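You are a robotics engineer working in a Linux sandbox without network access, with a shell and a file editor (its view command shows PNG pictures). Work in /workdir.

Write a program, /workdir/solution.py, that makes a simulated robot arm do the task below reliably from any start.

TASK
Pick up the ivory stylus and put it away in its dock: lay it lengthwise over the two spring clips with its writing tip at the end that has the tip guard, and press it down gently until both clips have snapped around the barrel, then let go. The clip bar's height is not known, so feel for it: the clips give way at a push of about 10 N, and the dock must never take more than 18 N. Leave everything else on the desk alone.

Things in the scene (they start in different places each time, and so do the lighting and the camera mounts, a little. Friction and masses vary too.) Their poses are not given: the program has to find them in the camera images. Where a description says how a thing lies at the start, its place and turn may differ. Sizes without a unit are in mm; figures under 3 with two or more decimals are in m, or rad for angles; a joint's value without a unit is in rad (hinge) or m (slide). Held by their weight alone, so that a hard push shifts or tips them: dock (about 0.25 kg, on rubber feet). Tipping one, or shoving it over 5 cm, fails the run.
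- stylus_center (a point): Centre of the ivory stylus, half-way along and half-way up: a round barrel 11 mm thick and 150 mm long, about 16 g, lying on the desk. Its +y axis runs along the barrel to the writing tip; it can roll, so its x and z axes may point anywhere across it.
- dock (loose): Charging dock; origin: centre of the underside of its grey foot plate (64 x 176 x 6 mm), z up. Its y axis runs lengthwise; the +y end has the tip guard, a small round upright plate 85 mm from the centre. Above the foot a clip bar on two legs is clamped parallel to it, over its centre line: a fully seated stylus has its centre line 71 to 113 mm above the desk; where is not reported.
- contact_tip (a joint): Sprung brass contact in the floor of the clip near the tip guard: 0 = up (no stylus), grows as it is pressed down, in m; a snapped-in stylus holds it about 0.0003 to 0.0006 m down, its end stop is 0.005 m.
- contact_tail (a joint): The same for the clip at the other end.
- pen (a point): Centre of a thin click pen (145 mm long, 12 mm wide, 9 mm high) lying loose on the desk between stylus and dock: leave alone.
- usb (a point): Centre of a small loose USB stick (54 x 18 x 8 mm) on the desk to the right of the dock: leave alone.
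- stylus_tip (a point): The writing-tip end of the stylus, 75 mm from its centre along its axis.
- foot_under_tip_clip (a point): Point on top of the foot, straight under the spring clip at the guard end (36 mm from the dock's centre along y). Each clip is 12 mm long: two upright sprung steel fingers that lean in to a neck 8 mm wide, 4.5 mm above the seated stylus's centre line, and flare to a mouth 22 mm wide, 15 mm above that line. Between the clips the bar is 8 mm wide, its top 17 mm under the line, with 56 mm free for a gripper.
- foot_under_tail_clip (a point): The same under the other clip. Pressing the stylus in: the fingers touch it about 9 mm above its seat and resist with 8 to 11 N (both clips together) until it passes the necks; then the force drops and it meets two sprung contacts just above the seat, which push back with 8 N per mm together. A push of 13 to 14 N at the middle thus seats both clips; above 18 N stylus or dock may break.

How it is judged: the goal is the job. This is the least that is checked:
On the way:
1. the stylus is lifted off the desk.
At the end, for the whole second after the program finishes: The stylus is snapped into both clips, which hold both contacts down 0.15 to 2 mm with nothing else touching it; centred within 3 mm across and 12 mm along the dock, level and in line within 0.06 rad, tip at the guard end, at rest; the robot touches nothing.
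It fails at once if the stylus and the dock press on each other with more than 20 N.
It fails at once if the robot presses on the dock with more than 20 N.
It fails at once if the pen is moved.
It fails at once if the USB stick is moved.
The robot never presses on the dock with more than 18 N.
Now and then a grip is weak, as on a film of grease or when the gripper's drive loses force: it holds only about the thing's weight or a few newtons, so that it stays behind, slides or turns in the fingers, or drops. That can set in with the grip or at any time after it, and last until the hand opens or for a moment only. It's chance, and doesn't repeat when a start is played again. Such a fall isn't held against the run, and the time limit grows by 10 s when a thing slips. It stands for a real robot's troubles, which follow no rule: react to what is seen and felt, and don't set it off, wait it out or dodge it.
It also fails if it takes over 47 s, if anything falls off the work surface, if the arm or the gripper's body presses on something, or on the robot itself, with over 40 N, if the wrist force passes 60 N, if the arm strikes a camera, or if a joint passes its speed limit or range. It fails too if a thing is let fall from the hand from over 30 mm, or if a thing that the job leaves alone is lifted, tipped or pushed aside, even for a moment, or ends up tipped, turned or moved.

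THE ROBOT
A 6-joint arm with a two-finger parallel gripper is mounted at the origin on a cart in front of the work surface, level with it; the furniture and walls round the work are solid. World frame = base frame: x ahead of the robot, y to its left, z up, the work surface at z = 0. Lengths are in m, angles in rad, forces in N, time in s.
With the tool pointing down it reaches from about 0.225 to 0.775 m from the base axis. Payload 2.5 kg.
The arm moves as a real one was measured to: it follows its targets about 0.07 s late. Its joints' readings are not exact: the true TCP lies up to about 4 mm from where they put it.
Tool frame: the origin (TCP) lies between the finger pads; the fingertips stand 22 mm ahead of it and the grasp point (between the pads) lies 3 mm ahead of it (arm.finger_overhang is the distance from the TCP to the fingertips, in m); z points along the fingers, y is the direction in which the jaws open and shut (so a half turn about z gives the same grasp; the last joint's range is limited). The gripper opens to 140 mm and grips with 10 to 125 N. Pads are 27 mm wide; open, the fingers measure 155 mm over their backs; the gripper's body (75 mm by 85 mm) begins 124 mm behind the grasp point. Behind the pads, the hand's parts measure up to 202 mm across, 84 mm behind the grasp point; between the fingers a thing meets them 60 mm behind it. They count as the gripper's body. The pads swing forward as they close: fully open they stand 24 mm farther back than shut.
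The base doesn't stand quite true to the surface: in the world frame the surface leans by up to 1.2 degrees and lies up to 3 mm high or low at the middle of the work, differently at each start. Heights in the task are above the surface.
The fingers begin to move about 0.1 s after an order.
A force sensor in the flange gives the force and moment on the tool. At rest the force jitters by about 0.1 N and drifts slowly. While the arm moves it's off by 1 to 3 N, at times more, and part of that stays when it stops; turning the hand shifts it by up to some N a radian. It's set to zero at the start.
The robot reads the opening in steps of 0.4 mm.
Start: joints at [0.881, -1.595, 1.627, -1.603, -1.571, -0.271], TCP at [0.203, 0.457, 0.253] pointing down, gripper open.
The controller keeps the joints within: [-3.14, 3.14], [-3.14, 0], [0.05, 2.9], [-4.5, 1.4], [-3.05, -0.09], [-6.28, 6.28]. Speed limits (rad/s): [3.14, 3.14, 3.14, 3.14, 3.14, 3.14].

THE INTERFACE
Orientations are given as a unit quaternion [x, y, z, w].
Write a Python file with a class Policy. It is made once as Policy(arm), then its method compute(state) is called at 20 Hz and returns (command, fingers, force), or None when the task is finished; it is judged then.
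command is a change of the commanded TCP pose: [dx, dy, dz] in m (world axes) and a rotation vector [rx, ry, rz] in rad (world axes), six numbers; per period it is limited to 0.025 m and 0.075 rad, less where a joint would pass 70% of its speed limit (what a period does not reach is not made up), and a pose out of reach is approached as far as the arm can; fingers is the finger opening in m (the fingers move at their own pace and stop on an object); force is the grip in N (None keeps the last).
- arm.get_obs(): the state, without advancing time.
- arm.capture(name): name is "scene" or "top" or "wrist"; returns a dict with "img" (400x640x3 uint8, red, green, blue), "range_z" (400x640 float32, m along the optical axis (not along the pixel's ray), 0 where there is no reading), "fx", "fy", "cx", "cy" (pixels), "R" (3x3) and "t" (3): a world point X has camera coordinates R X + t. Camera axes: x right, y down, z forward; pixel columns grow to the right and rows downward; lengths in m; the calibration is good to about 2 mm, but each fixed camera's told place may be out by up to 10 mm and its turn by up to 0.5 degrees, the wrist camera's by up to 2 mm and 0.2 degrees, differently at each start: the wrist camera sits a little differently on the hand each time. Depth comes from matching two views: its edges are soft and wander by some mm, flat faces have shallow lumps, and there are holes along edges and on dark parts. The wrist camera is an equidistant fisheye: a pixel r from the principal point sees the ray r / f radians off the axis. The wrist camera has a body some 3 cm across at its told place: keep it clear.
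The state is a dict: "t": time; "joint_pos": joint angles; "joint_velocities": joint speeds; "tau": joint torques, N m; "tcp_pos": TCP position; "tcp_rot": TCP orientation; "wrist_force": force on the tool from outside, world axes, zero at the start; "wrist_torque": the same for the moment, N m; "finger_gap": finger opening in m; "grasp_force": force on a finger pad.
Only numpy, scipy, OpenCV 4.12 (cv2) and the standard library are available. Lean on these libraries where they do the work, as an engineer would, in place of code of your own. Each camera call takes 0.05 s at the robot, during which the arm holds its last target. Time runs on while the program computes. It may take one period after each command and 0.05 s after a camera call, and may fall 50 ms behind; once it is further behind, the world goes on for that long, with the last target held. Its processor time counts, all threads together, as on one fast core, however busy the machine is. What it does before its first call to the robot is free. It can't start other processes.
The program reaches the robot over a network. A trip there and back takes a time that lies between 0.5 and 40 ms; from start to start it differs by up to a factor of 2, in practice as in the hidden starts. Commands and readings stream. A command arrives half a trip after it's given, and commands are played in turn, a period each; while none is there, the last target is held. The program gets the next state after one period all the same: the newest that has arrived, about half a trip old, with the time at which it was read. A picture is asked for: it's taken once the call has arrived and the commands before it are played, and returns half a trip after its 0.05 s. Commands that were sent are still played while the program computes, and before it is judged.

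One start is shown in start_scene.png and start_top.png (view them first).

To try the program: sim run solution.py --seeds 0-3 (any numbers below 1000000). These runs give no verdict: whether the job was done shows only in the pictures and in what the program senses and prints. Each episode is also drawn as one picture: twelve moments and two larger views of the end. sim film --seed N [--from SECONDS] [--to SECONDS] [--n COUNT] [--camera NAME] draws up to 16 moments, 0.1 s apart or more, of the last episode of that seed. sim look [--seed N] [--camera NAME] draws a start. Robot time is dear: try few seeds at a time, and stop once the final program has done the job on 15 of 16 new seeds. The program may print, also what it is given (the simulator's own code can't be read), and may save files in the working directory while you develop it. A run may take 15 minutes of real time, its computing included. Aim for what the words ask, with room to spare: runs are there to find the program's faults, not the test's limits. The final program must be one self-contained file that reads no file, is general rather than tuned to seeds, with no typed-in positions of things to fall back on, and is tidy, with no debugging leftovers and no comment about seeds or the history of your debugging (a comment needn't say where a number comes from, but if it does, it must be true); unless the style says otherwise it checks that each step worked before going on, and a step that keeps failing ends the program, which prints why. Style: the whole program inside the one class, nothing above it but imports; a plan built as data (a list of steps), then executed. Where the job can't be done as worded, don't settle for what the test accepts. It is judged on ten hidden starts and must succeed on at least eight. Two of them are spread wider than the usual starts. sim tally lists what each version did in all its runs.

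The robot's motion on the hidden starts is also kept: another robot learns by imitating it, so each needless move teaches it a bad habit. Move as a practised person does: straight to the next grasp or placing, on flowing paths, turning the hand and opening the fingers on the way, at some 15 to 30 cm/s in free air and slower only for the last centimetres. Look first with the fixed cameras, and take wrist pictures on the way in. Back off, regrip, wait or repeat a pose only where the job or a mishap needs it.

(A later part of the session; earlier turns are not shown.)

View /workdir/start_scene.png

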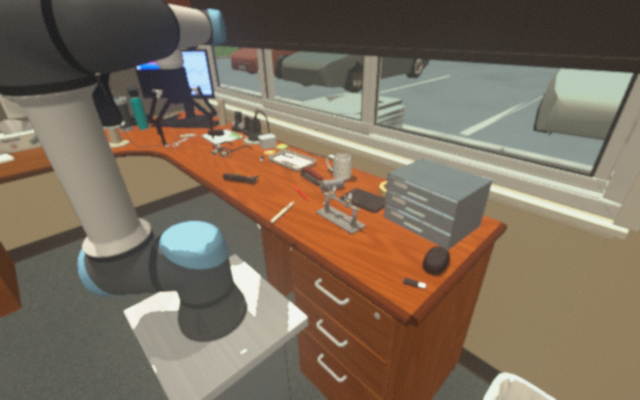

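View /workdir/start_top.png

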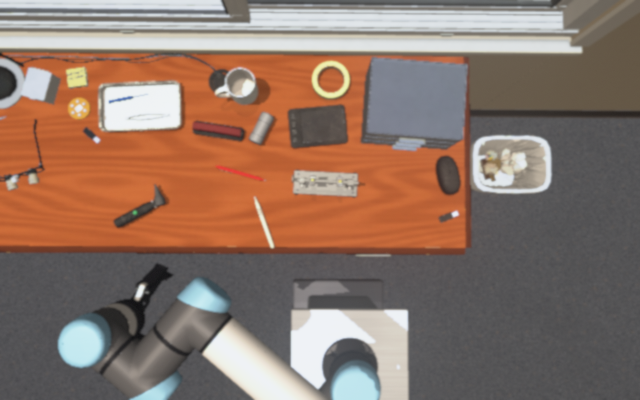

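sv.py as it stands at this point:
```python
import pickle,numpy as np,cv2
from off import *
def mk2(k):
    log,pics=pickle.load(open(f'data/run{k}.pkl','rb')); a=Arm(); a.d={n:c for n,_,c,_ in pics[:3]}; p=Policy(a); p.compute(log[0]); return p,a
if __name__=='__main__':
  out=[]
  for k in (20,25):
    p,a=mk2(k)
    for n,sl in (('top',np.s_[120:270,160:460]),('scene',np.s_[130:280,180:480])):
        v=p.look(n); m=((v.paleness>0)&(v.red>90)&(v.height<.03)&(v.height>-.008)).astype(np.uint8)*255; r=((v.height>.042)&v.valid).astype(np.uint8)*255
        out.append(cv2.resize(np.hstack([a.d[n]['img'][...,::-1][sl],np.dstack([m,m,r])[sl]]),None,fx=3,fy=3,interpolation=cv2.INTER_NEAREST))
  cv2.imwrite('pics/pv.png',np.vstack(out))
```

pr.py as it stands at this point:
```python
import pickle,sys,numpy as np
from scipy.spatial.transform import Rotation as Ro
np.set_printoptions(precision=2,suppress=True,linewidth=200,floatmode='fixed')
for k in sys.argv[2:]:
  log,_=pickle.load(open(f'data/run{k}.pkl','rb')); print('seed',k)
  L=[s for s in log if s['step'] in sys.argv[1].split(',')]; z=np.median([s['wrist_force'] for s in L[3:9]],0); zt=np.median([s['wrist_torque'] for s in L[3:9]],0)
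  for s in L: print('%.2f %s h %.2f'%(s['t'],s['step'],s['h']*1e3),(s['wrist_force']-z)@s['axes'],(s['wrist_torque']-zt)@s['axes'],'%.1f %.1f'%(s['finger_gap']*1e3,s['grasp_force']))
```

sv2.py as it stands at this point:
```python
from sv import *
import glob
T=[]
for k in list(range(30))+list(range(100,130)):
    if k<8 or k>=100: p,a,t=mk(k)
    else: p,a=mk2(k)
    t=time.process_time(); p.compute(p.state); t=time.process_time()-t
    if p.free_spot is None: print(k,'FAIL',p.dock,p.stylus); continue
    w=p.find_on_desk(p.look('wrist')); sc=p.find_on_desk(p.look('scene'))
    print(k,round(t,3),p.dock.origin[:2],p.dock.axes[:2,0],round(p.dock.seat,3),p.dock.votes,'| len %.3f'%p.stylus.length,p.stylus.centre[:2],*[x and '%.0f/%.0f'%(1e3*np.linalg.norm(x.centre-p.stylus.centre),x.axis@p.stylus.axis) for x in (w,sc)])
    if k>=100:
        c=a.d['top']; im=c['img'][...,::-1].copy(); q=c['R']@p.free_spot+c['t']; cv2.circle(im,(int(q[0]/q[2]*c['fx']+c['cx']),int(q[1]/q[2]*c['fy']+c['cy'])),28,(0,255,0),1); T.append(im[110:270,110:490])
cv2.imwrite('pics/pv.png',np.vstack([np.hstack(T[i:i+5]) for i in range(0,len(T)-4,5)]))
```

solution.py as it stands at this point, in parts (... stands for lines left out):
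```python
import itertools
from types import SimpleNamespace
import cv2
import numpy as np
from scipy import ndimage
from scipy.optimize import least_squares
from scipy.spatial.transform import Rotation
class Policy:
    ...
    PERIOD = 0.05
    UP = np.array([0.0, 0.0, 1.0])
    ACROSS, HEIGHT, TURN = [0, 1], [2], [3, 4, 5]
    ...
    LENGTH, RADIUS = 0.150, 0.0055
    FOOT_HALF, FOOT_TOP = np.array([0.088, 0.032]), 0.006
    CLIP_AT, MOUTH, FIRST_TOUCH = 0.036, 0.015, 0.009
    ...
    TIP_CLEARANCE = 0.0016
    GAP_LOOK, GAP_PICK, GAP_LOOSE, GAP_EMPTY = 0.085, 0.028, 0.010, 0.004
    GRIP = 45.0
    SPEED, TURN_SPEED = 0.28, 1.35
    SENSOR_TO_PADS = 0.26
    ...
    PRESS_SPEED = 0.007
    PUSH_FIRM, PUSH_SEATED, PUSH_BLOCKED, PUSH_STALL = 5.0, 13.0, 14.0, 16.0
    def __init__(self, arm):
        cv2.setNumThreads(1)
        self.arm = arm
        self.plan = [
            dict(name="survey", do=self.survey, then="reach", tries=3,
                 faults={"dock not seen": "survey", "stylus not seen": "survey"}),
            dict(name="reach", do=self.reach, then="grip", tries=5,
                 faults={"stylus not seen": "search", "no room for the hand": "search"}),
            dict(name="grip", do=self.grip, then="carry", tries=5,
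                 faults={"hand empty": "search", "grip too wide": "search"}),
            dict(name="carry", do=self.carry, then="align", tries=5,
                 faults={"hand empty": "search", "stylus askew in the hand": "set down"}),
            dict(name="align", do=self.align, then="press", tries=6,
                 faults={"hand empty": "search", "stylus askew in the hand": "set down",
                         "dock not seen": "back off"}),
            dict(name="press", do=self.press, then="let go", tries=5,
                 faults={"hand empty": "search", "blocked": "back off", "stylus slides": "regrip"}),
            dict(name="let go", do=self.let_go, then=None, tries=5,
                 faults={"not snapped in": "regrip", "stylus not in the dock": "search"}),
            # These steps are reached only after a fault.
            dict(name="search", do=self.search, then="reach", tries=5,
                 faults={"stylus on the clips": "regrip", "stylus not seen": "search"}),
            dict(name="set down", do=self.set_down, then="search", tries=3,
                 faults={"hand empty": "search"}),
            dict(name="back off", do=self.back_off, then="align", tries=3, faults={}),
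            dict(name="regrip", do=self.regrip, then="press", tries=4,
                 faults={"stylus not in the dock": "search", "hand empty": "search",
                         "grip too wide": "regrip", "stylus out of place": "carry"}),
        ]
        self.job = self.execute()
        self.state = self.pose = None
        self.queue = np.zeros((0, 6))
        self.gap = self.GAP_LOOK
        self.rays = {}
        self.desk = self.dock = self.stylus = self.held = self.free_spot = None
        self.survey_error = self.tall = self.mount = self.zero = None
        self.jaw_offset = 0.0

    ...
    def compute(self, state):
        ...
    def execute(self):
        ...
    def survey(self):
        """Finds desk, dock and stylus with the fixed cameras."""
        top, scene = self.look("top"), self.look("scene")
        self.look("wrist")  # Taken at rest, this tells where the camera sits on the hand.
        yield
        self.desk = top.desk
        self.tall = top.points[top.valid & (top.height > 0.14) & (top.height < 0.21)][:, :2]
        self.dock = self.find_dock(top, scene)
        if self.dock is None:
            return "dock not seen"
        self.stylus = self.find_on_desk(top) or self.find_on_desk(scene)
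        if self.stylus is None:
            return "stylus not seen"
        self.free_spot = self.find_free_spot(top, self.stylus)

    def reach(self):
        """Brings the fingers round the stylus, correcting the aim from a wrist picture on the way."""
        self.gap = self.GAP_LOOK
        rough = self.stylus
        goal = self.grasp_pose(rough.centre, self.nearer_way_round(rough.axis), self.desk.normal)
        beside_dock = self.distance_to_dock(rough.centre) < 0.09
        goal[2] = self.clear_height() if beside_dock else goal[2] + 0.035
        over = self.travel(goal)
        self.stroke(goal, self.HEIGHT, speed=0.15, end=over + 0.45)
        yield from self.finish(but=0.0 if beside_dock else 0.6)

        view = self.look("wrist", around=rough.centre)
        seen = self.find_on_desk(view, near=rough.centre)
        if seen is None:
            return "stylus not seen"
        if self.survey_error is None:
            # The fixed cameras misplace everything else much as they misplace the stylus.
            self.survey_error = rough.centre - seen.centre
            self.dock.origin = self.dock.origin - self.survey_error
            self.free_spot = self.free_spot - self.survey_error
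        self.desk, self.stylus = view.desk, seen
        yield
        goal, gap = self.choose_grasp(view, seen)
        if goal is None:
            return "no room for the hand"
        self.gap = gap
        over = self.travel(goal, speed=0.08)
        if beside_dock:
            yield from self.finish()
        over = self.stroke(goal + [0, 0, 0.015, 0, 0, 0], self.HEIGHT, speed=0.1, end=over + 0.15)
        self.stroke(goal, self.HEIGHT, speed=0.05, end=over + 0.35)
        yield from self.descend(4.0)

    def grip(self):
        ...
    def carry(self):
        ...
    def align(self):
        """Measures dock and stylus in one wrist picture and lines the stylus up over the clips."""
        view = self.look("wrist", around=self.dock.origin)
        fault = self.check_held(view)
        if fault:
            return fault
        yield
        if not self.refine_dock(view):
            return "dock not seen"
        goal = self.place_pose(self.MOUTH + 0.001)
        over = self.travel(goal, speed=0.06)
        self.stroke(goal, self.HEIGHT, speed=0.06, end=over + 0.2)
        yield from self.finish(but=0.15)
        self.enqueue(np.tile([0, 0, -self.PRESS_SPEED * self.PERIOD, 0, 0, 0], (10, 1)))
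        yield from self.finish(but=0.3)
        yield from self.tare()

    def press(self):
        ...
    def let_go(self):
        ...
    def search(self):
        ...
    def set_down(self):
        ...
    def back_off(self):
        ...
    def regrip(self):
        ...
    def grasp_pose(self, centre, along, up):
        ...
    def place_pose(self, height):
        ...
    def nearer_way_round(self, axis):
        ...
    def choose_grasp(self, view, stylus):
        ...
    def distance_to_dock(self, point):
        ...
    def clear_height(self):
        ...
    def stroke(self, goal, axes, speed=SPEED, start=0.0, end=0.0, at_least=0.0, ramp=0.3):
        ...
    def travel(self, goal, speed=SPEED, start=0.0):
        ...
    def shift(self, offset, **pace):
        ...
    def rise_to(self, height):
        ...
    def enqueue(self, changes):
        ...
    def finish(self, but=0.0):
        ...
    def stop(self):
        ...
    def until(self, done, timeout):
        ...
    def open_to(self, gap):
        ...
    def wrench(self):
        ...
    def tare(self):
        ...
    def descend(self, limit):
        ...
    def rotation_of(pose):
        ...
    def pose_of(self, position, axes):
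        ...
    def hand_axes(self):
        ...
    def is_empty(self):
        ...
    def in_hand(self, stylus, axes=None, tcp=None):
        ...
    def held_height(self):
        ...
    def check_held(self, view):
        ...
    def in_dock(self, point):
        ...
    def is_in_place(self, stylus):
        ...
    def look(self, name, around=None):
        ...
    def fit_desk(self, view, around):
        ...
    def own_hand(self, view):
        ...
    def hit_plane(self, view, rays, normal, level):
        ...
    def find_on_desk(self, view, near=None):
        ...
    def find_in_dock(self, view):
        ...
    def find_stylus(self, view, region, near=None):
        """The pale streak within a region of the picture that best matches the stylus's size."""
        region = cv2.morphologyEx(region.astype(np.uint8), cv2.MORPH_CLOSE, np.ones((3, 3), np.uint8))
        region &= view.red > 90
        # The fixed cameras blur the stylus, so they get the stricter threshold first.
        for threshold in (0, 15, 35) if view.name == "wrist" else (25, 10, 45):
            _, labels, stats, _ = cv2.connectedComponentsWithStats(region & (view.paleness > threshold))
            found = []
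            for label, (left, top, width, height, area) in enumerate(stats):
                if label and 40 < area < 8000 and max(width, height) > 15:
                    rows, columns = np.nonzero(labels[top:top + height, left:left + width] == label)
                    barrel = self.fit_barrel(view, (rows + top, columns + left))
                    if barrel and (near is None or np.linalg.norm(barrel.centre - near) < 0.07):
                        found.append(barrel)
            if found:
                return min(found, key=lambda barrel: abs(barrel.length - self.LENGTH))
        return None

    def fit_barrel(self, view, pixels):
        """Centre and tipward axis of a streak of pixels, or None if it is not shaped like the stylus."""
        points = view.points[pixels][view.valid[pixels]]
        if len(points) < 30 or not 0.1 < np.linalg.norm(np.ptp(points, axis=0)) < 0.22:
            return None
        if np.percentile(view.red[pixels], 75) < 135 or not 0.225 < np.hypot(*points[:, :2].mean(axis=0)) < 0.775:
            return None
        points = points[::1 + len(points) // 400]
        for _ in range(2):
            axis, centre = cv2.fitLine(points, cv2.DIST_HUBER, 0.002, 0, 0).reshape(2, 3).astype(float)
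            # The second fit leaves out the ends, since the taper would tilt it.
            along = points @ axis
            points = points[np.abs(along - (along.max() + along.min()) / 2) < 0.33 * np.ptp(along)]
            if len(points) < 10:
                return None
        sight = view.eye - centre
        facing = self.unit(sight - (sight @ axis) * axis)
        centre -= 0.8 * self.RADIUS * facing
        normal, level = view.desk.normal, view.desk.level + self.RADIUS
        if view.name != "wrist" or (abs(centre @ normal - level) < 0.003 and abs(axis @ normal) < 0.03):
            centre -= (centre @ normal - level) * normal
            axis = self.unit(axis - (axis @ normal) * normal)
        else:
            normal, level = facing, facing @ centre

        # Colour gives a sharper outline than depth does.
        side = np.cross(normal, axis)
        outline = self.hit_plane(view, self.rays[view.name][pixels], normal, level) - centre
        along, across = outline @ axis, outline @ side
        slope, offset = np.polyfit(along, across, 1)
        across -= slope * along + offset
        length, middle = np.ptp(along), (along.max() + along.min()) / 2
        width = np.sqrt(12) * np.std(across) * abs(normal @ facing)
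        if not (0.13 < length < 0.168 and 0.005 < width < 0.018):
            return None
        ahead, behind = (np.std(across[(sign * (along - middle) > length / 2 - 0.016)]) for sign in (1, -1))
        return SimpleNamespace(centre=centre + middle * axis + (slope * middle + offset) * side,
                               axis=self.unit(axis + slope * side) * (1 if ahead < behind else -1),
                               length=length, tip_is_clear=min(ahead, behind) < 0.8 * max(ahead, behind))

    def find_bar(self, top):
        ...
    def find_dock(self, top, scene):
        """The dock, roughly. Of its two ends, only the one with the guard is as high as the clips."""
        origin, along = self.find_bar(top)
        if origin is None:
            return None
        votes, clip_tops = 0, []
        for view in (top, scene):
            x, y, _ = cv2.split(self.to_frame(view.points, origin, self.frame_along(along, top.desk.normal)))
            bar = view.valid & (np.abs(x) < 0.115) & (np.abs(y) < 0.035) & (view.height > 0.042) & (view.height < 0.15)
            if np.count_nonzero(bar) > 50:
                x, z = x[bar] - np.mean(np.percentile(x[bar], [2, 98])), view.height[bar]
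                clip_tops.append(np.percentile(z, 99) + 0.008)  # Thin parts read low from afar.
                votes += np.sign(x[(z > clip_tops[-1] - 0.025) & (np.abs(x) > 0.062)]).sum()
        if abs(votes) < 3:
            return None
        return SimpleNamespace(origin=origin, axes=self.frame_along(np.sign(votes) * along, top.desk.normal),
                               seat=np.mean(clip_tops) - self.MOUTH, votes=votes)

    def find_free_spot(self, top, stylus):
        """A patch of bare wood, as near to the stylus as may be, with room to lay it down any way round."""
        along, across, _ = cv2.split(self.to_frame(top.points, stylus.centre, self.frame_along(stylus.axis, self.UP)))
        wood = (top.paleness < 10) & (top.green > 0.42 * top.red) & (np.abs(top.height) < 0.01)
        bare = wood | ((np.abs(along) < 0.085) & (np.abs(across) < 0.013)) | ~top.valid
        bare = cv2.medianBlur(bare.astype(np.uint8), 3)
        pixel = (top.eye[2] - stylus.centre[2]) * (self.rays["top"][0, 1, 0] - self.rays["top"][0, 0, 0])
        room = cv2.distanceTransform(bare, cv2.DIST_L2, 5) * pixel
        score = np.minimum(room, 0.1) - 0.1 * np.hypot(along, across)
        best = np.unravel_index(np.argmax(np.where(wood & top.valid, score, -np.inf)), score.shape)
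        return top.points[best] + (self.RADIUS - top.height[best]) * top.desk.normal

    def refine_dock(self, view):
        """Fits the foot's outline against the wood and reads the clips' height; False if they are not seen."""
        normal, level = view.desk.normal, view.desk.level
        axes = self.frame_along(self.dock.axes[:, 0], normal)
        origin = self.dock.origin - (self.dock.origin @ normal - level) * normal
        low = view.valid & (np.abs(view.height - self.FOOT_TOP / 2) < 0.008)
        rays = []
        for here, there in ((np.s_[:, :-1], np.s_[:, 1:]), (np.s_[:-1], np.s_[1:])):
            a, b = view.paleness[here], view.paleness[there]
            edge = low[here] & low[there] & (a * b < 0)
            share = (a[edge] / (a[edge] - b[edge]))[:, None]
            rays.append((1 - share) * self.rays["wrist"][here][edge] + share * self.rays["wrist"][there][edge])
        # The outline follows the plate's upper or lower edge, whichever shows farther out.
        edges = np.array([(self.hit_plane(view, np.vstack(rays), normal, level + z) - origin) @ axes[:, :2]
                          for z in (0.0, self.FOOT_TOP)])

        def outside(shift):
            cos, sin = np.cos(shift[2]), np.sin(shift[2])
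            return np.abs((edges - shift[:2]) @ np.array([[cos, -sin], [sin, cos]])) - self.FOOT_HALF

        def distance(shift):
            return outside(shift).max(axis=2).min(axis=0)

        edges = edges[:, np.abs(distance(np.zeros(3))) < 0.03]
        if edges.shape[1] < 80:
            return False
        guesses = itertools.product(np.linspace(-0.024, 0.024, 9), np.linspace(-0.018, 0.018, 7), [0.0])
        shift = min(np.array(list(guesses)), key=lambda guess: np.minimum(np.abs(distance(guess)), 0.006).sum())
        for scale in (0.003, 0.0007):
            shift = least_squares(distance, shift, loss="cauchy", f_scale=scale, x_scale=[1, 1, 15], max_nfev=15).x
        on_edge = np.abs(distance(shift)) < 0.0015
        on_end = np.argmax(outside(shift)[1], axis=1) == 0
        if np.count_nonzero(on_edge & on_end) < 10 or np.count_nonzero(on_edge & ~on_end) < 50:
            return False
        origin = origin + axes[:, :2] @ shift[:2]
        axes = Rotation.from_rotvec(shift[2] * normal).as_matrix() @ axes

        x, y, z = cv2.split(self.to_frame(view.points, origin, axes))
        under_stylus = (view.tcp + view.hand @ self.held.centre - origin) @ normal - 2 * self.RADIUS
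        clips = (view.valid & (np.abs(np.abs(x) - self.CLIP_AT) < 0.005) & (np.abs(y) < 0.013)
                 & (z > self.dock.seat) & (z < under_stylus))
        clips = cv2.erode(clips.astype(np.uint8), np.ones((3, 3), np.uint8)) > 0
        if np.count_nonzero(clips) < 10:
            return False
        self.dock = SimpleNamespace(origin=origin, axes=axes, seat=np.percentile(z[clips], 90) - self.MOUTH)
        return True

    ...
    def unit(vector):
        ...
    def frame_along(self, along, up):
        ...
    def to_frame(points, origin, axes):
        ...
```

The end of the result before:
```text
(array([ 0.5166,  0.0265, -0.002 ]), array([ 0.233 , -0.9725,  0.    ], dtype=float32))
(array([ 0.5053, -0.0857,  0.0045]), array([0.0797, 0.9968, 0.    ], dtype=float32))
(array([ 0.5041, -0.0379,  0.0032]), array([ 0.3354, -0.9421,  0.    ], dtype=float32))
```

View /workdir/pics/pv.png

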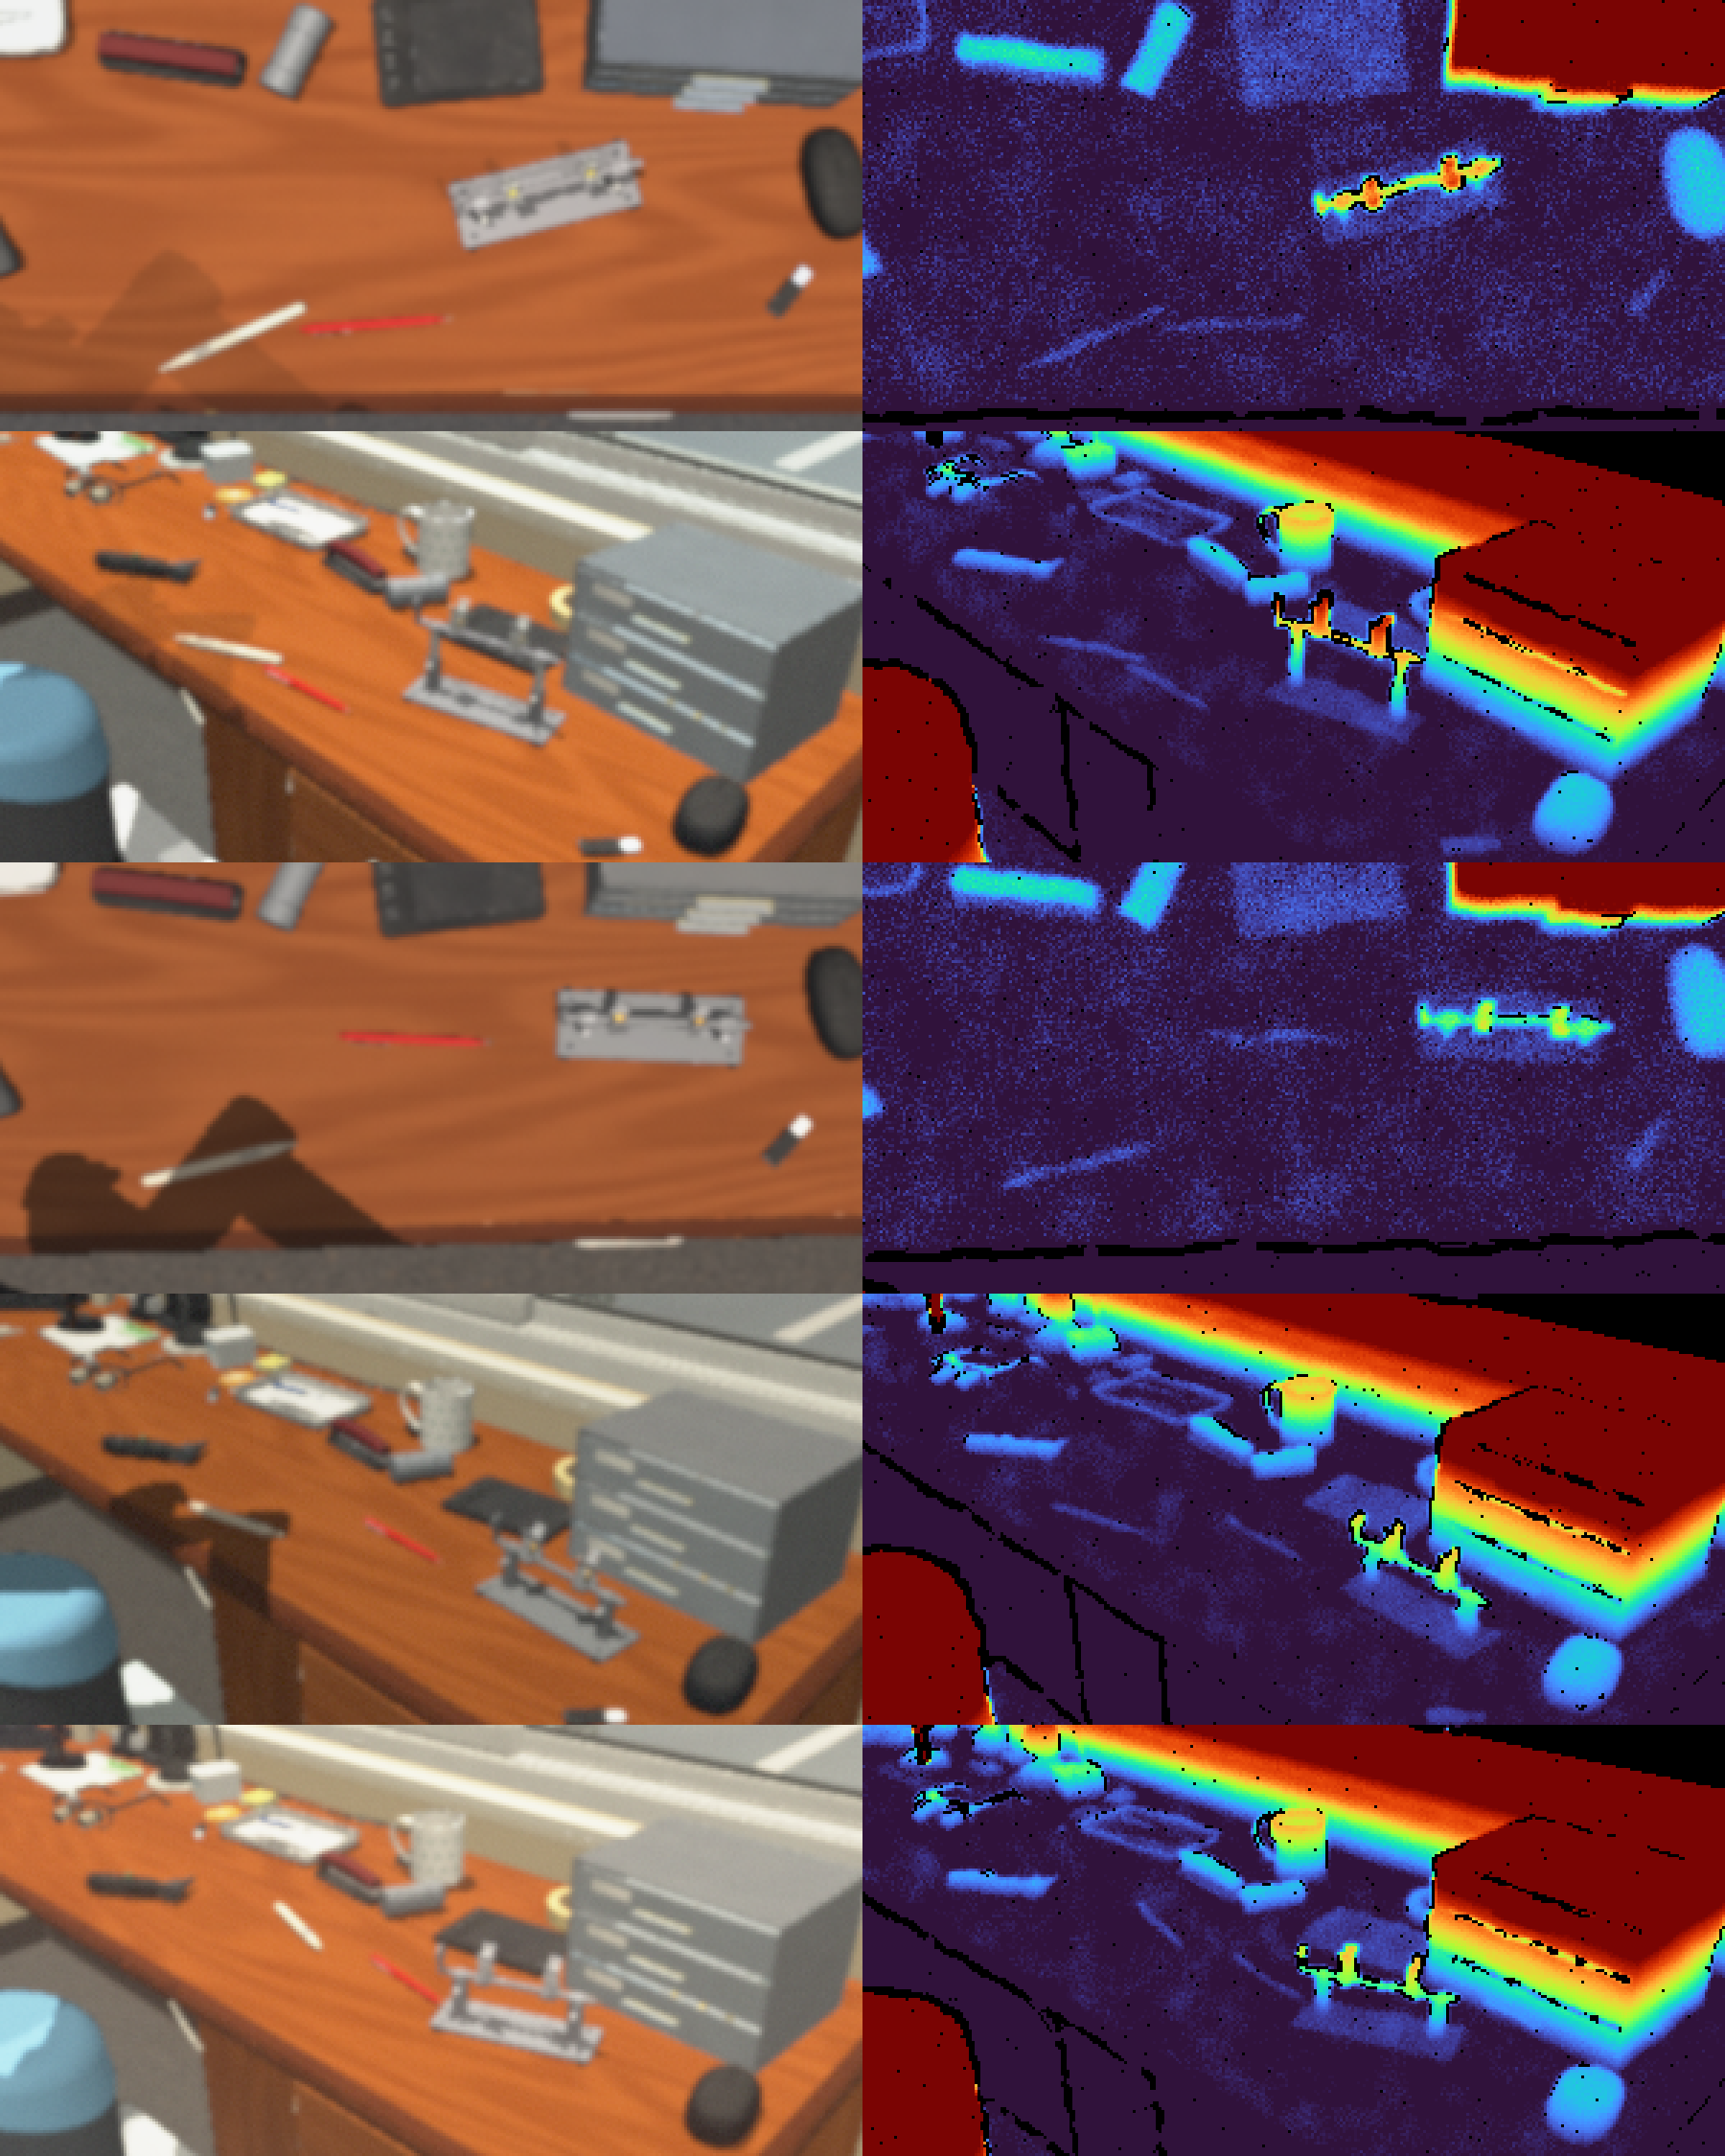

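```bash
cd /workdir; cat > sv4.py <<'E'
from sv import *
import io,contextlib
F=[]
for k in list(range(30))+list(range(100,130)):
    with contextlib.redirect_stdout(io.StringIO()):
        if k<8 or k>=100: p,a,t=mk(k)
        else: p,a=mk2(k)
    top,sc=p.look('top'),p.look('scene'); o,al=p.find_bar(top); al=al*np.sign(al[1]); f=[]
    for v in (top,sc):
        x,y,_=cv2.split(p.to_frame(v.points,o,p.frame_along(al,top.desk.normal)))
        bar=v.valid&(abs(x)<.115)&(abs(y)<.035)&(v.height>.03)&(v.height<.15); x=x[bar];y=y[bar];z=v.height[bar]
        hi=z>.042; x=x-np.mean(np.percentile(x[hi],[2,98])); ct=np.percentile(z[hi],99)+.008
        if v is top:
            y=y-np.median(y); f+=[np.sign(x[(abs(x)>.074)&(abs(y)>.007)]).sum(), 1e3*(np.ptp(y[x>.074])-np.ptp(y[x<-.074]))]
        f+=[np.sign(x[(z>ct-.025)&(abs(x)>.062)]).sum(), np.sign(x[(z>ct-.03)&(abs(x)>.072)]).sum(),1e3*(z[x>.07].max(initial=0)-z[x<-.07].max(initial=0))]
    F.append(f); print(k,np.round(f), round(np.degrees(np.arctan2(al[1],al[0]))))
F=np.array(F); print(F.mean(0),F.std(0),F.min(0))
for k in (128,111,106):
  p,a,t=mk(k)
  for n in ('top','wrist'):
    v=p.look(n); im=a.d[n]['img'].astype(float); m=v.valid&(abs(v.height)<.003)&(v.points[...,0]>.35)&(v.points[...,0]<.58)&(v.points[...,1]>.12)&(v.points[...,1]<.5)
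    q=im[m]; o=np.argsort(q[:,0]); print(k,n,[q[o[int(f*len(o)):int(f*len(o))+50]].mean(0).round() for f in (.01,.05,.5,.9)])
p,a,t=mk(128); print(a.d['top']['img'][217:227,235].tolist())
cv2.imwrite('pics/pv.png',np.hstack([mk(k)[1].d['wrist']['img'][...,::-1] for k in (128,111)]))
E
python3 sv4.py
```

View /workdir/pics/pv.png

```text
0 [ 4.  8. -1.  0.  3. 15. 14. 22.] 71
1 [-1.  2.  1.  2. 10.  9. 10. 21.] 107
2 [ 2.  3.  0.  0.  9. 15. 12. 21.] 74
3 [-2. -5.  2.  0.  5. 10. 13. 22.] 93
4 [-4. -8.  0.  2. -1. 19. 13. 24.] 71
5 [ 5.  2.  1.  1.  8. 14. 15. 22.] 82
6 [ 2.  5. -1.  0. -6. 15. 14. 22.] 84
7 [-3. -4. -1.  1. -5. 16.  9. 21.] 80
8 [ 0.  3.  1.  2.  8.  8.  9. 22.] 94
9 [ 3.  3.  0.  1.  1.  8.  8. 19.] 99
10 [-1. -1.  1.  2. 10. 13.  8. 19.] 76
11 [ 0. -0.  4.  5.  7. 16. 13. 19.] 73
12 [ 1.  0.  4.  6. 12. 16. 19. 22.] 80
13 [ 1.  3.  2.  2.  9. 15.  4. 18.] 82
14 [-6. -3. -1.  0. -4.  5.  4. 20.] 104
15 [ 1.  2.  0.  1.  2. 11.  0. 19.] 71
16 [-3.  3.  2.  4. 15. 12. 13. 22.] 86
17 [ 1.  3. -1.  4. -0.  7.  7. 25.] 86
18 [ 10.   3.   0.   0. -11.  15.  -3.  17.] 73
19 [ 7.  3.  0.  1.  1. 10.  9. 22.] 72
20 [ 1. -2.  0.  3.  0. 15. 13. 20.] 92
21 [ 1.  0.  4.  2.  6. 16. 10. 21.] 74
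22 [-2. -4.  4.  6. 19. 10. 14. 20.] 97
23 [ 2. 10.  2.  2. 10. 15. 12. 22.] 74
24 [ 0. -0.  0.  1.  7. 10.  9. 19.] 91
25 [-3. -9.  4.  4. 10. 12. 14. 19.] 86
26 [-3. -6.  2.  6.  6.  9. 10. 23.] 98
27 [ 0.  2.  0.  0.  4.  8.  2. 20.] 84
28 [ 2.  6.  2.  1.  4. 16.  9. 19.] 72
29 [ 0. -2.  0.  0. -1. 14. 12. 20.] 80
100 [  3.   1.   0.   0. -12.   8.  -2.  18.] 72
101 [ 1. -1.  0.  1.  1.  8.  9. 18.] 95
102 [-1. -1.  0.  0. -7. 12.  7. 16.] 82
103 [ 4. -1. -1.  1.  2.  2.  3. 18.] 103
104 [ 3. -1.  0. -2. -3. 11.  6. 19.] 77
105 [ 5.  7.  1.  4.  6. 11. 14. 22.] 90
106 [ 6. 11.  0.  3.  8. 10. 13. 20.] 89
107 [ -3. -10.   4.   6.  14.   7.   9.  20.] 100
108 [-3. -3.  2.  3.  9.  9. 12. 21.] 83
109 [ 3.  6.  3.  7. 18. 10.  8. 18.] 88
110 [ 2.  6.  2.  4. 16.  9.  6. 19.] 91
111 [-2. -3.  0.  0.  2.  9.  9. 19.] 96
112 [-1. -2.  1.  5. 11.  7.  9. 18.] 109
113 [ 5.  1.  2.  7. 11.  7. 10. 22.] 94
114 [-3.  7.  1.  5. 10.  6.  7. 18.] 98
115 [ 0. -0.  0. -2. -1. 10. 12. 23.] 101
116 [-2. -6.  0.  0. -8.  9.  8. 18.] 91
117 [-4. -2.  2.  2.  9. 12. 11. 22.] 83
118 [ 3. -1.  0.  1.  2. 14.  2. 20.] 78
119 [ 0.  8. -1.  0.  1. 15. 11. 20.] 75
120 [ 1.  1.  0.  0. -1.  8. 10. 22.] 97
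121 [ 3. -5.  2.  2. 14.  8. 10. 21.] 92
122 [ 5.  6.  2.  2. 10. 11. 12. 19.] 79
123 [ 4.  4. -1.  1. -1. 16.  5. 17.] 78
124 [-2.  2.  0.  0.  3.  7.  7. 16.] 100
125 [-4. -0.  5.  7.  8. 18. 16. 23.] 77
126 [ 0.  4.  0.  3.  8.  5.  7. 16.] 110
127 [-1. -4.  3.  6. 14.  7.  8. 18.] 106
128 [ 3. -0.  3.  4.  6. 12. 15. 23.] 85
129 [-2. -1.  0.  4.  8.  9. 13. 24.] 106
[ 0.6333  0.6244  1.0167  2.2167  4.9712 11.0167  9.3833 20.2448] [3.0982 4.4862 1.5758 2.2883 6.873  3.6492 4.2938 2.1101] [ -6.     -10.0547  -1.      -2.     -12.2923   2.      -3.      15.9266]
128 top [array([73., 44., 29.]), array([76., 46., 30.]), array([162.,  89.,  50.]), array([172.,  96.,  55.])]
128 wrist [array([129.,  69.,  31.]), array([135.,  73.,  33.]), array([240., 129.,  37.]), array([246., 139.,  42.])]
111 top [array([112.,  62.,  38.]), array([139.,  76.,  46.]), array([163.,  87.,  49.]), array([171.,  92.,  52.])]
111 wrist [array([165.,  82.,  26.]), array([175.,  87.,  29.]), array([229., 110.,  24.]), array([236., 119.,  24.])]
106 top [array([110.,  62.,  37.]), array([116.,  65.,  38.]), array([161.,  87.,  48.]), array([170.,  93.,  51.])]
106 wrist [array([188.,  96.,  35.]), array([193.,  97.,  34.]), array([245., 130.,  34.]), array([250., 143.,  42.])]
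[[72, 43, 27], [73, 44, 29], [74, 44, 29], [77, 48, 33], [83, 60, 46], [97, 82, 69], [113, 102, 89], [121, 111, 98], [118, 109, 96], [105, 93, 81]]
```

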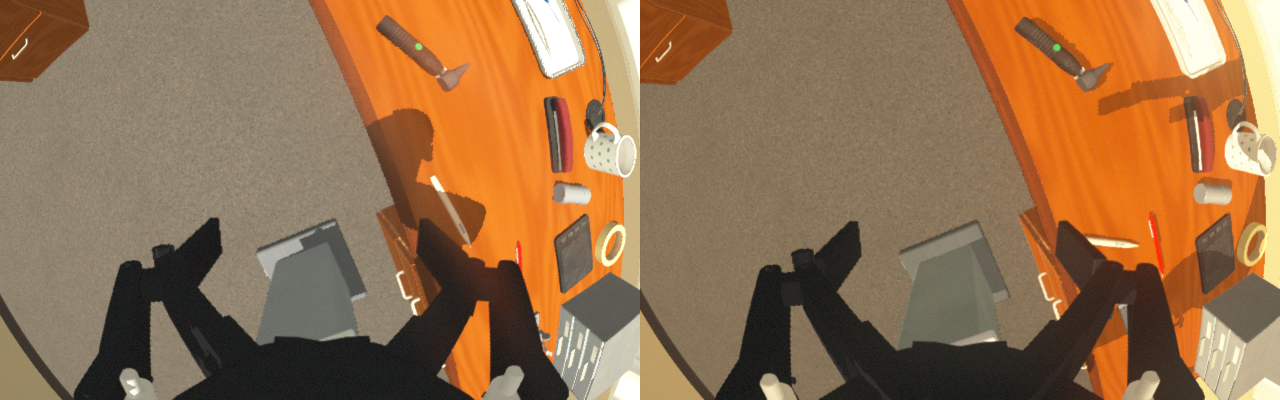

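```bash
cd /workdir; python3 - <<'E'
s=open('solution.py').read()
def rep(a,b,n=1):
    global s
    assert s.count(a)==n,(a,s.count(a)); s=s.replace(a,b)
def between(a,b,new):
    global s
    i=s.index(a); j=s.index(b,i); s=s[:i]+new+s[j:]
between("        votes, clip_tops = 0, []","    def find_free_spot",'''        rise, clip_tops = 0.0, []
        # From straight above the thin guard hardly shows, so the scene camera counts for more.
        for view, weight in ((top, 0.25), (scene, 1.0)):
            x, y, _ = cv2.split(self.to_frame(view.points, origin, self.frame_along(along, top.desk.normal)))
            bar = (view.valid & (np.abs(x) < 0.115) & (np.abs(y) < 0.035)
                   & (view.height > 0.042) & (view.height < 0.15))
            if np.count_nonzero(bar) > 50:
                x, z = x[bar] - np.mean(np.percentile(x[bar], [2, 98])), view.height[bar]
                clip_tops.append(np.percentile(z, 99) + 0.008)  # Thin parts read low from afar.
                rise += weight * (z[x > 0.07].max(initial=z.mean()) - z[x < -0.07].max(initial=z.mean()))
        return SimpleNamespace(origin=origin, axes=self.frame_along(along if rise > 0 else -along, top.desk.normal),
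                               seat=np.mean(clip_tops) - self.MOUTH, guard_is_sure=abs(rise) > 0.01)

''')
rep('''        self.dock = SimpleNamespace(origin=origin, axes=axes, seat=np.percentile(z[clips], 90) - self.MOUTH)
        return True
''','''        seat = np.percentile(z[clips], 90) - self.MOUTH
        if not self.dock.guard_is_sure:
            # Only the end under the camera is in view.
            end = np.sign((view.eye - origin) @ axes[:, 0])
            guard = (view.valid & (np.abs(end * x - 0.085) < 0.005) & (np.abs(y) < 0.015)
                     & (np.abs(z - seat - 0.005) < 0.01))
            print("GUARD", end, np.count_nonzero(guard))
            if (np.count_nonzero(guard) > 20) != (end > 0):
                axes = axes * [-1, -1, 1]
        self.dock = SimpleNamespace(origin=origin, axes=axes, seat=seat, guard_is_sure=True)
        return True
''')
rep('''        goal = self.place_pose(self.MOUTH + 0.001)
''','''        goal = self.place_pose(self.MOUTH + 0.001)
        if abs(goal[3] - self.pose[3]) > np.pi / 2:
            return "guard at the other end"
''')
rep('''                         "dock not seen": "back off"}),''','''                         "dock not seen": "back off", "guard at the other end": "carry"}),''')
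rep('''        self.look("wrist")  # Taken at rest, this tells where the camera sits on the hand.
''','''        wrist = self.look("wrist")  # Taken at rest, this also tells where the camera sits on the hand.
''')
rep('''        self.stylus = self.find_on_desk(top) or self.find_on_desk(scene)
        if self.stylus is None:
            return "stylus not seen"
''','''        from_top = self.find_on_desk(top)
        self.stylus = from_top or self.find_on_desk(wrist) or self.find_on_desk(scene)
        if self.stylus is None:
            return "stylus not seen"
        self.survey_error = None if from_top else np.zeros(3)
''')
rep("The fixed cameras misplace everything else much as they misplace the stylus.","The top camera misplaces everything else much as it misplaces the stylus.")
rep("        region &= view.red > 90\n","        region &= view.red > (90 if view.name == \"wrist\" else 75)\n")
rep('''                    barrel = self.fit_barrel(view, (rows + top, columns + left))
''','''                    pixels = rows + top, columns + left
                    # Ivory is bright, or in deep shade at least much brighter than the wood round it.
                    surround = view.green[max(0, top - 3):top + height + 3, max(0, left - 3):left + width + 3]
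                    if np.percentile(view.green[pixels], 75) < min(125, 1.8 * np.percentile(surround, 25)):
                        continue
                    barrel = self.fit_barrel(view, pixels)
''')
rep("np.percentile(view.red[pixels], 75) < 135 or not 0.225","not 0.225")
rep("np.linspace(-0.024, 0.024, 9), np.linspace(-0.018, 0.018, 7)","np.linspace(-0.024, 0.024, 9), np.linspace(-0.024, 0.024, 9)")
open('solution.py','w').write(s)
E
sed -i 's/p.dock.votes/p.dock.guard_is_sure/' sv2.py; OPENBLAS_NUM_THREADS=1 python3 sv2.py | awk '{print}' | cut -c1-130
cat > g.py <<'E'
from sv import *
for k in range(30):
    log,pics=pickle.load(open(f'data/run{k}.pkl','rb')); al=[x for x in pics if x[1]=='align']; re=[x for x in pics if x[1]=='reach']
    if not al or k==17: continue
    p,a=mk2(k); p.compute(p.state); a.d['wrist']=re[0][2]; e=p.find_on_desk(p.look('wrist',p.stylus.centre),p.stylus.centre); p.dock.origin+=e.centre-p.stylus.centre
    a.d['wrist']=al[-1][2]; p.state=al[-1][3]; t=time.process_time(); v=p.look('wrist',p.dock.origin)
    from types import SimpleNamespace as S
    p.held=S(centre=np.array([0,0,.017]),axis=np.array([1.,0,0])); r=p.check_held(v); p.dock.guard_is_sure=False; print(k,r,end=' '); ok=p.refine_dock(v); print('  ',ok,p.dock.axes[1,0].round(2),round(time.process_time()-t,3))
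E
OPENBLAS_NUM_THREADS=1 python3 g.py | paste - -
```

```text
0 0.024 [ 0.4434 -0.0557] [0.3301 0.9439] 0.103 True | len 0.146 [0.5373 0.2889] 14/1 12/1
1 0.024 [0.4723 0.03  ] [-0.2898  0.957 ] 0.084 True | len 0.147 [0.3806 0.3467] 20/1 15/1
2 0.02 [ 0.5307 -0.0926] [0.2773 0.9606] 0.095 True | len 0.148 [0.4781 0.3121] 19/1 13/1
3 0.02 [0.43   0.0076] [-0.0528  0.9986] 0.073 True | len 0.146 [0.513  0.3662] 8/1 13/-1
4 0.024 [0.5018 0.0939] [0.3306 0.9438] 0.094 True | len 0.150 [0.5195 0.465 ] 13/1 14/1
5 0.023 [ 0.5108 -0.0454] [0.1424 0.9897] 0.072 True | len 0.147 [0.4739 0.3665] 8/1 8/-1
6 0.025 [ 0.4648 -0.0282] [0.1064 0.9943] 0.111 True | len 0.147 [0.4958 0.4012] 6/1 9/1
7 0.024 [0.4895 0.0179] [0.1816 0.9832] 0.081 True | len 0.148 [0.454  0.2079] 10/1 4/-1
8 0.021 [ 0.434  -0.0674] [-0.072   0.9974] 0.096 True | len 0.146 [0.4338 0.2575] 7/1 11/1
9 0.027 [0.5079 0.0269] [-0.1571  0.9876] 0.101 True | len 0.151 [0.4693 0.4205] 0/1 17/1
10 0.022 [0.4451 0.0316] [0.2451 0.9694] 0.09 True | len 0.145 [0.5122 0.2636] 15/1 11/1
11 0.025 [ 0.4247 -0.1152] [0.2942 0.9557] 0.077 True | len 0.145 [0.4477 0.3694] 15/1 7/-1
12 0.022 [ 0.4263 -0.0984] [0.1771 0.9842] 0.08 True | len 0.149 [0.5653 0.2582] 16/1 5/1
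13 0.021 [0.4503 0.0902] [0.1458 0.9893] 0.071 True | len 0.144 [0.4443 0.4187] 16/1 15/1
14 0.021 [0.461  0.0349] [-0.2487  0.9685] 0.097 True | len 0.145 [0.4662 0.4017] 19/1 6/1
15 0.021 [ 0.5136 -0.0474] [0.3211 0.9469] 0.093 True | len 0.146 [0.5513 0.3474] 16/1 14/1
16 0.02 [ 0.4524 -0.1289] [0.0666 0.9977] 0.098 True | len 0.145 [0.5457 0.3023] 2/1 12/1
17 0.022 [0.4776 0.047 ] [0.0768 0.9969] 0.079 True | len 0.143 [0.3859 0.3204] 13/1 11/1
18 0.021 [0.4402 0.0203] [0.2896 0.9571] 0.108 True | len 0.150 [0.4064 0.3811] 19/1 18/1
19 0.02 [0.4851 0.0272] [0.3013 0.9534] 0.082 True | len 0.145 [0.4962 0.3485] 21/1 16/1
20 0.023 [ 0.4617 -0.1041] [-0.0263  0.9995] 0.089 True | len 0.149 [0.3792 0.2169] None 7/1
21 0.022 [ 0.4765 -0.0776] [0.2672 0.9636] 0.093 True | len 0.147 [0.5239 0.3702] 23/1 20/1
22 0.021 [ 0.4296 -0.1361] [-0.1154  0.9933] 0.091 True | len 0.145 [0.4347 0.326 ] 7/1 13/1
23 0.021 [ 0.4245 -0.0989] [0.2805 0.9598] 0.098 True | len 0.143 [0.406  0.3369] 7/1 8/1
24 0.021 [ 0.4845 -0.0412] [-0.016   0.9997] 0.095 True | len 0.146 [0.4396 0.3442] 18/1 6/1
25 0.021 [ 0.4526 -0.0791] [0.0773 0.9969] 0.07 True | len 0.144 [0.4205 0.2768] 4/1 12/1
26 0.025 [ 0.451  -0.0691] [-0.1388  0.9903] 0.104 True | len 0.148 [0.4393 0.4434] 16/1 7/1
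27 0.02 [0.5344 0.0479] [0.1058 0.9944] 0.108 True | len 0.150 [0.4608 0.3574] 8/1 8/1
28 0.032 [ 0.5284 -0.0703] [0.3156 0.9489] 0.072 True | len 0.150 [0.4724 0.385 ] 0/1 15/1
29 0.021 [0.4603 0.0076] [0.1664 0.9858] 0.075 True | len 0.148 [0.3823 0.3849] 8/1 21/1
100 0.024 [0.4436 0.0083] [0.3141 0.9493] 0.109 True | len 0.150 [0.448  0.4264] 7/1 22/-1
101 0.022 [ 0.5123 -0.0719] [-0.079   0.9968] 0.085 True | len 0.144 [0.4891 0.3923] 5/1 11/1
102 0.024 [ 0.4542 -0.0014] [0.1321 0.9911] 0.098 True | len 0.145 [0.4119 0.3897] 22/1 16/1
103 0.021 [0.5166 0.0265] [-0.2331  0.9724] 0.108 True | len 0.147 [0.3737 0.3196] 25/1 25/1
104 0.023 [ 0.5065 -0.0542] [0.2326 0.9725] 0.086 True | len 0.148 [0.4405 0.4213] 14/1 16/1
105 0.021 [0.4615 0.0111] [-0.0083  1.    ] 0.085 True | len 0.149 [0.4691 0.4006] 24/1 21/1
106 0.02 [ 0.4814 -0.0858] [0.024  0.9996] 0.111 True | len 0.142 [0.4996 0.2827] 2/1 12/1
107 0.02 [ 0.5033 -0.121 ] [-0.1671  0.9859] 0.092 True | len 0.145 [0.397  0.4148] 7/1 9/1
108 0.02 [ 0.4907 -0.1187] [0.1249 0.9921] 0.082 True | len 0.144 [0.4789 0.0814] None 10/-1
109 0.022 [ 0.4947 -0.0896] [0.0274 0.9993] 0.097 True | len 0.148 [0.4832 0.2587] 9/1 24/-1
110 0.023 [ 0.4721 -0.0626] [-0.0104  0.9999] 0.081 True | len 0.146 [0.3928 0.3744] 18/1 17/-1
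111 0.056 [0.433  0.0213] [-0.1016  0.9948] 0.103 True | len 0.139 [0.3826 0.2621] None 0/1
112 0.019 [0.4827 0.0032] [-0.3321  0.9432] 0.103 True | len 0.149 [0.3725 0.4155] 18/1 22/-1
113 0.021 [ 0.5255 -0.0261] [-0.0764  0.997 ] 0.089 True | len 0.145 [0.5374 0.3676] 14/1 24/-1
114 0.023 [ 0.4487 -0.0213] [-0.1373  0.9904] 0.096 True | len 0.147 [0.4191 0.2622] 9/1 26/1
115 0.028 [0.4278 0.0812] [-0.1963  0.9805] 0.07 True | len 0.151 [0.5345 0.4258] 0/1 9/-1
116 0.019 [0.4471 0.0943] [-0.0175  0.9998] 0.109 True | len 0.147 [0.4444 0.4139] 14/1 9/1
117 0.021 [0.4451 0.0024] [0.117 0.993] 0.091 True | len 0.147 [0.4196 0.3466] 14/1 11/1
118 0.02 [0.5129 0.0678] [0.2078 0.9781] 0.089 True | len 0.149 [0.465  0.4237] 11/1 14/1
119 0.021 [ 0.5112 -0.0786] [0.2524 0.9676] 0.101 True | len 0.148 [0.4515 0.2453] 21/1 22/1
120 0.02 [0.4333 0.0099] [-0.1229  0.9923] 0.094 True | len 0.147 [0.4033 0.2412] None 7/1
121 0.019 [ 0.5229 -0.1004] [-0.0354  0.9994] 0.097 True | len 0.146 [0.4464 0.3467] 6/1 11/1
122 0.021 [ 0.5135 -0.1077] [0.1845 0.9828] 0.105 True | len 0.147 [0.3796 0.2479] None 13/1
123 0.019 [ 0.4913 -0.0078] [0.2155 0.9764] 0.078 True | len 0.145 [0.455  0.2926] 19/1 17/1
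124 0.022 [ 0.5126 -0.0251] [-0.167   0.9859] 0.098 True | len 0.145 [0.4861 0.2542] 19/1 23/1
125 0.02 [ 0.4338 -0.1247] [0.2234 0.9747] 0.075 True | len 0.151 [0.3818 0.3895] 14/1 13/-1
126 0.022 [ 0.5041 -0.0379] [-0.3355  0.942 ] 0.077 True | len 0.147 [0.501  0.3131] 7/1 18/1
127 0.023 [ 0.4521 -0.1023] [-0.2701  0.9628] 0.086 True | len 0.147 [0.4792 0.3409] 20/1 16/1
128 0.022 [ 0.5053 -0.0857] [0.0798 0.9968] 0.073 True | len 0.141 [0.3806 0.3229] 15/1 9/1
129 0.023 [ 0.4283 -0.0388] [-0.2699  0.9629] 0.102 True | len 0.146 [0.471 0.289] 11/1 6/1
0 None GUARD 1.0 79	   True 0.94 0.017
1 None    False 0.96 0.018	2 None GUARD -1.0 0
   True 0.96 0.017	3 None GUARD 1.0 72
   True 1.0 0.018	4 None GUARD -1.0 0
   True 0.95 0.018	5 None GUARD -1.0 0
   True 0.99 0.019	6 None GUARD 1.0 69
   True 1.0 0.017	7 None GUARD 1.0 87
   True 0.98 0.017	8 None GUARD -1.0 0
   True 1.0 0.018	9 None GUARD -1.0 0
   True 0.98 0.018	10 None GUARD -1.0 0
   True 0.97 0.016	11 None GUARD -1.0 0
   True 0.94 0.018	12 None GUARD -1.0 0
   True 0.98 0.018	13 None GUARD 1.0 73
   True 0.98 0.02	14 None GUARD -1.0 0
   True 0.97 0.018	15 None GUARD -1.0 0
   True 0.94 0.018	16 None GUARD 1.0 58
   True 0.99 0.017	18 None GUARD -1.0 0
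   True 0.95 0.018	19 None GUARD 1.0 68
   True 0.95 0.017	21 None GUARD 1.0 87
   True 0.96 0.016	22 None GUARD -1.0 0
   True 1.0 0.018	23 None GUARD 1.0 63
   True 0.96 0.017	24 None GUARD 1.0 63
   True 1.0 0.018	25 None GUARD 1.0 50
   True 0.99 0.017	26 None GUARD 1.0 51
   True 0.99 0.016	27 None GUARD 1.0 46
   True 0.99 0.018	28 None GUARD -1.0 0
   True 0.94 0.018	29 None GUARD -1.0 0
   True 0.98 0.018
```

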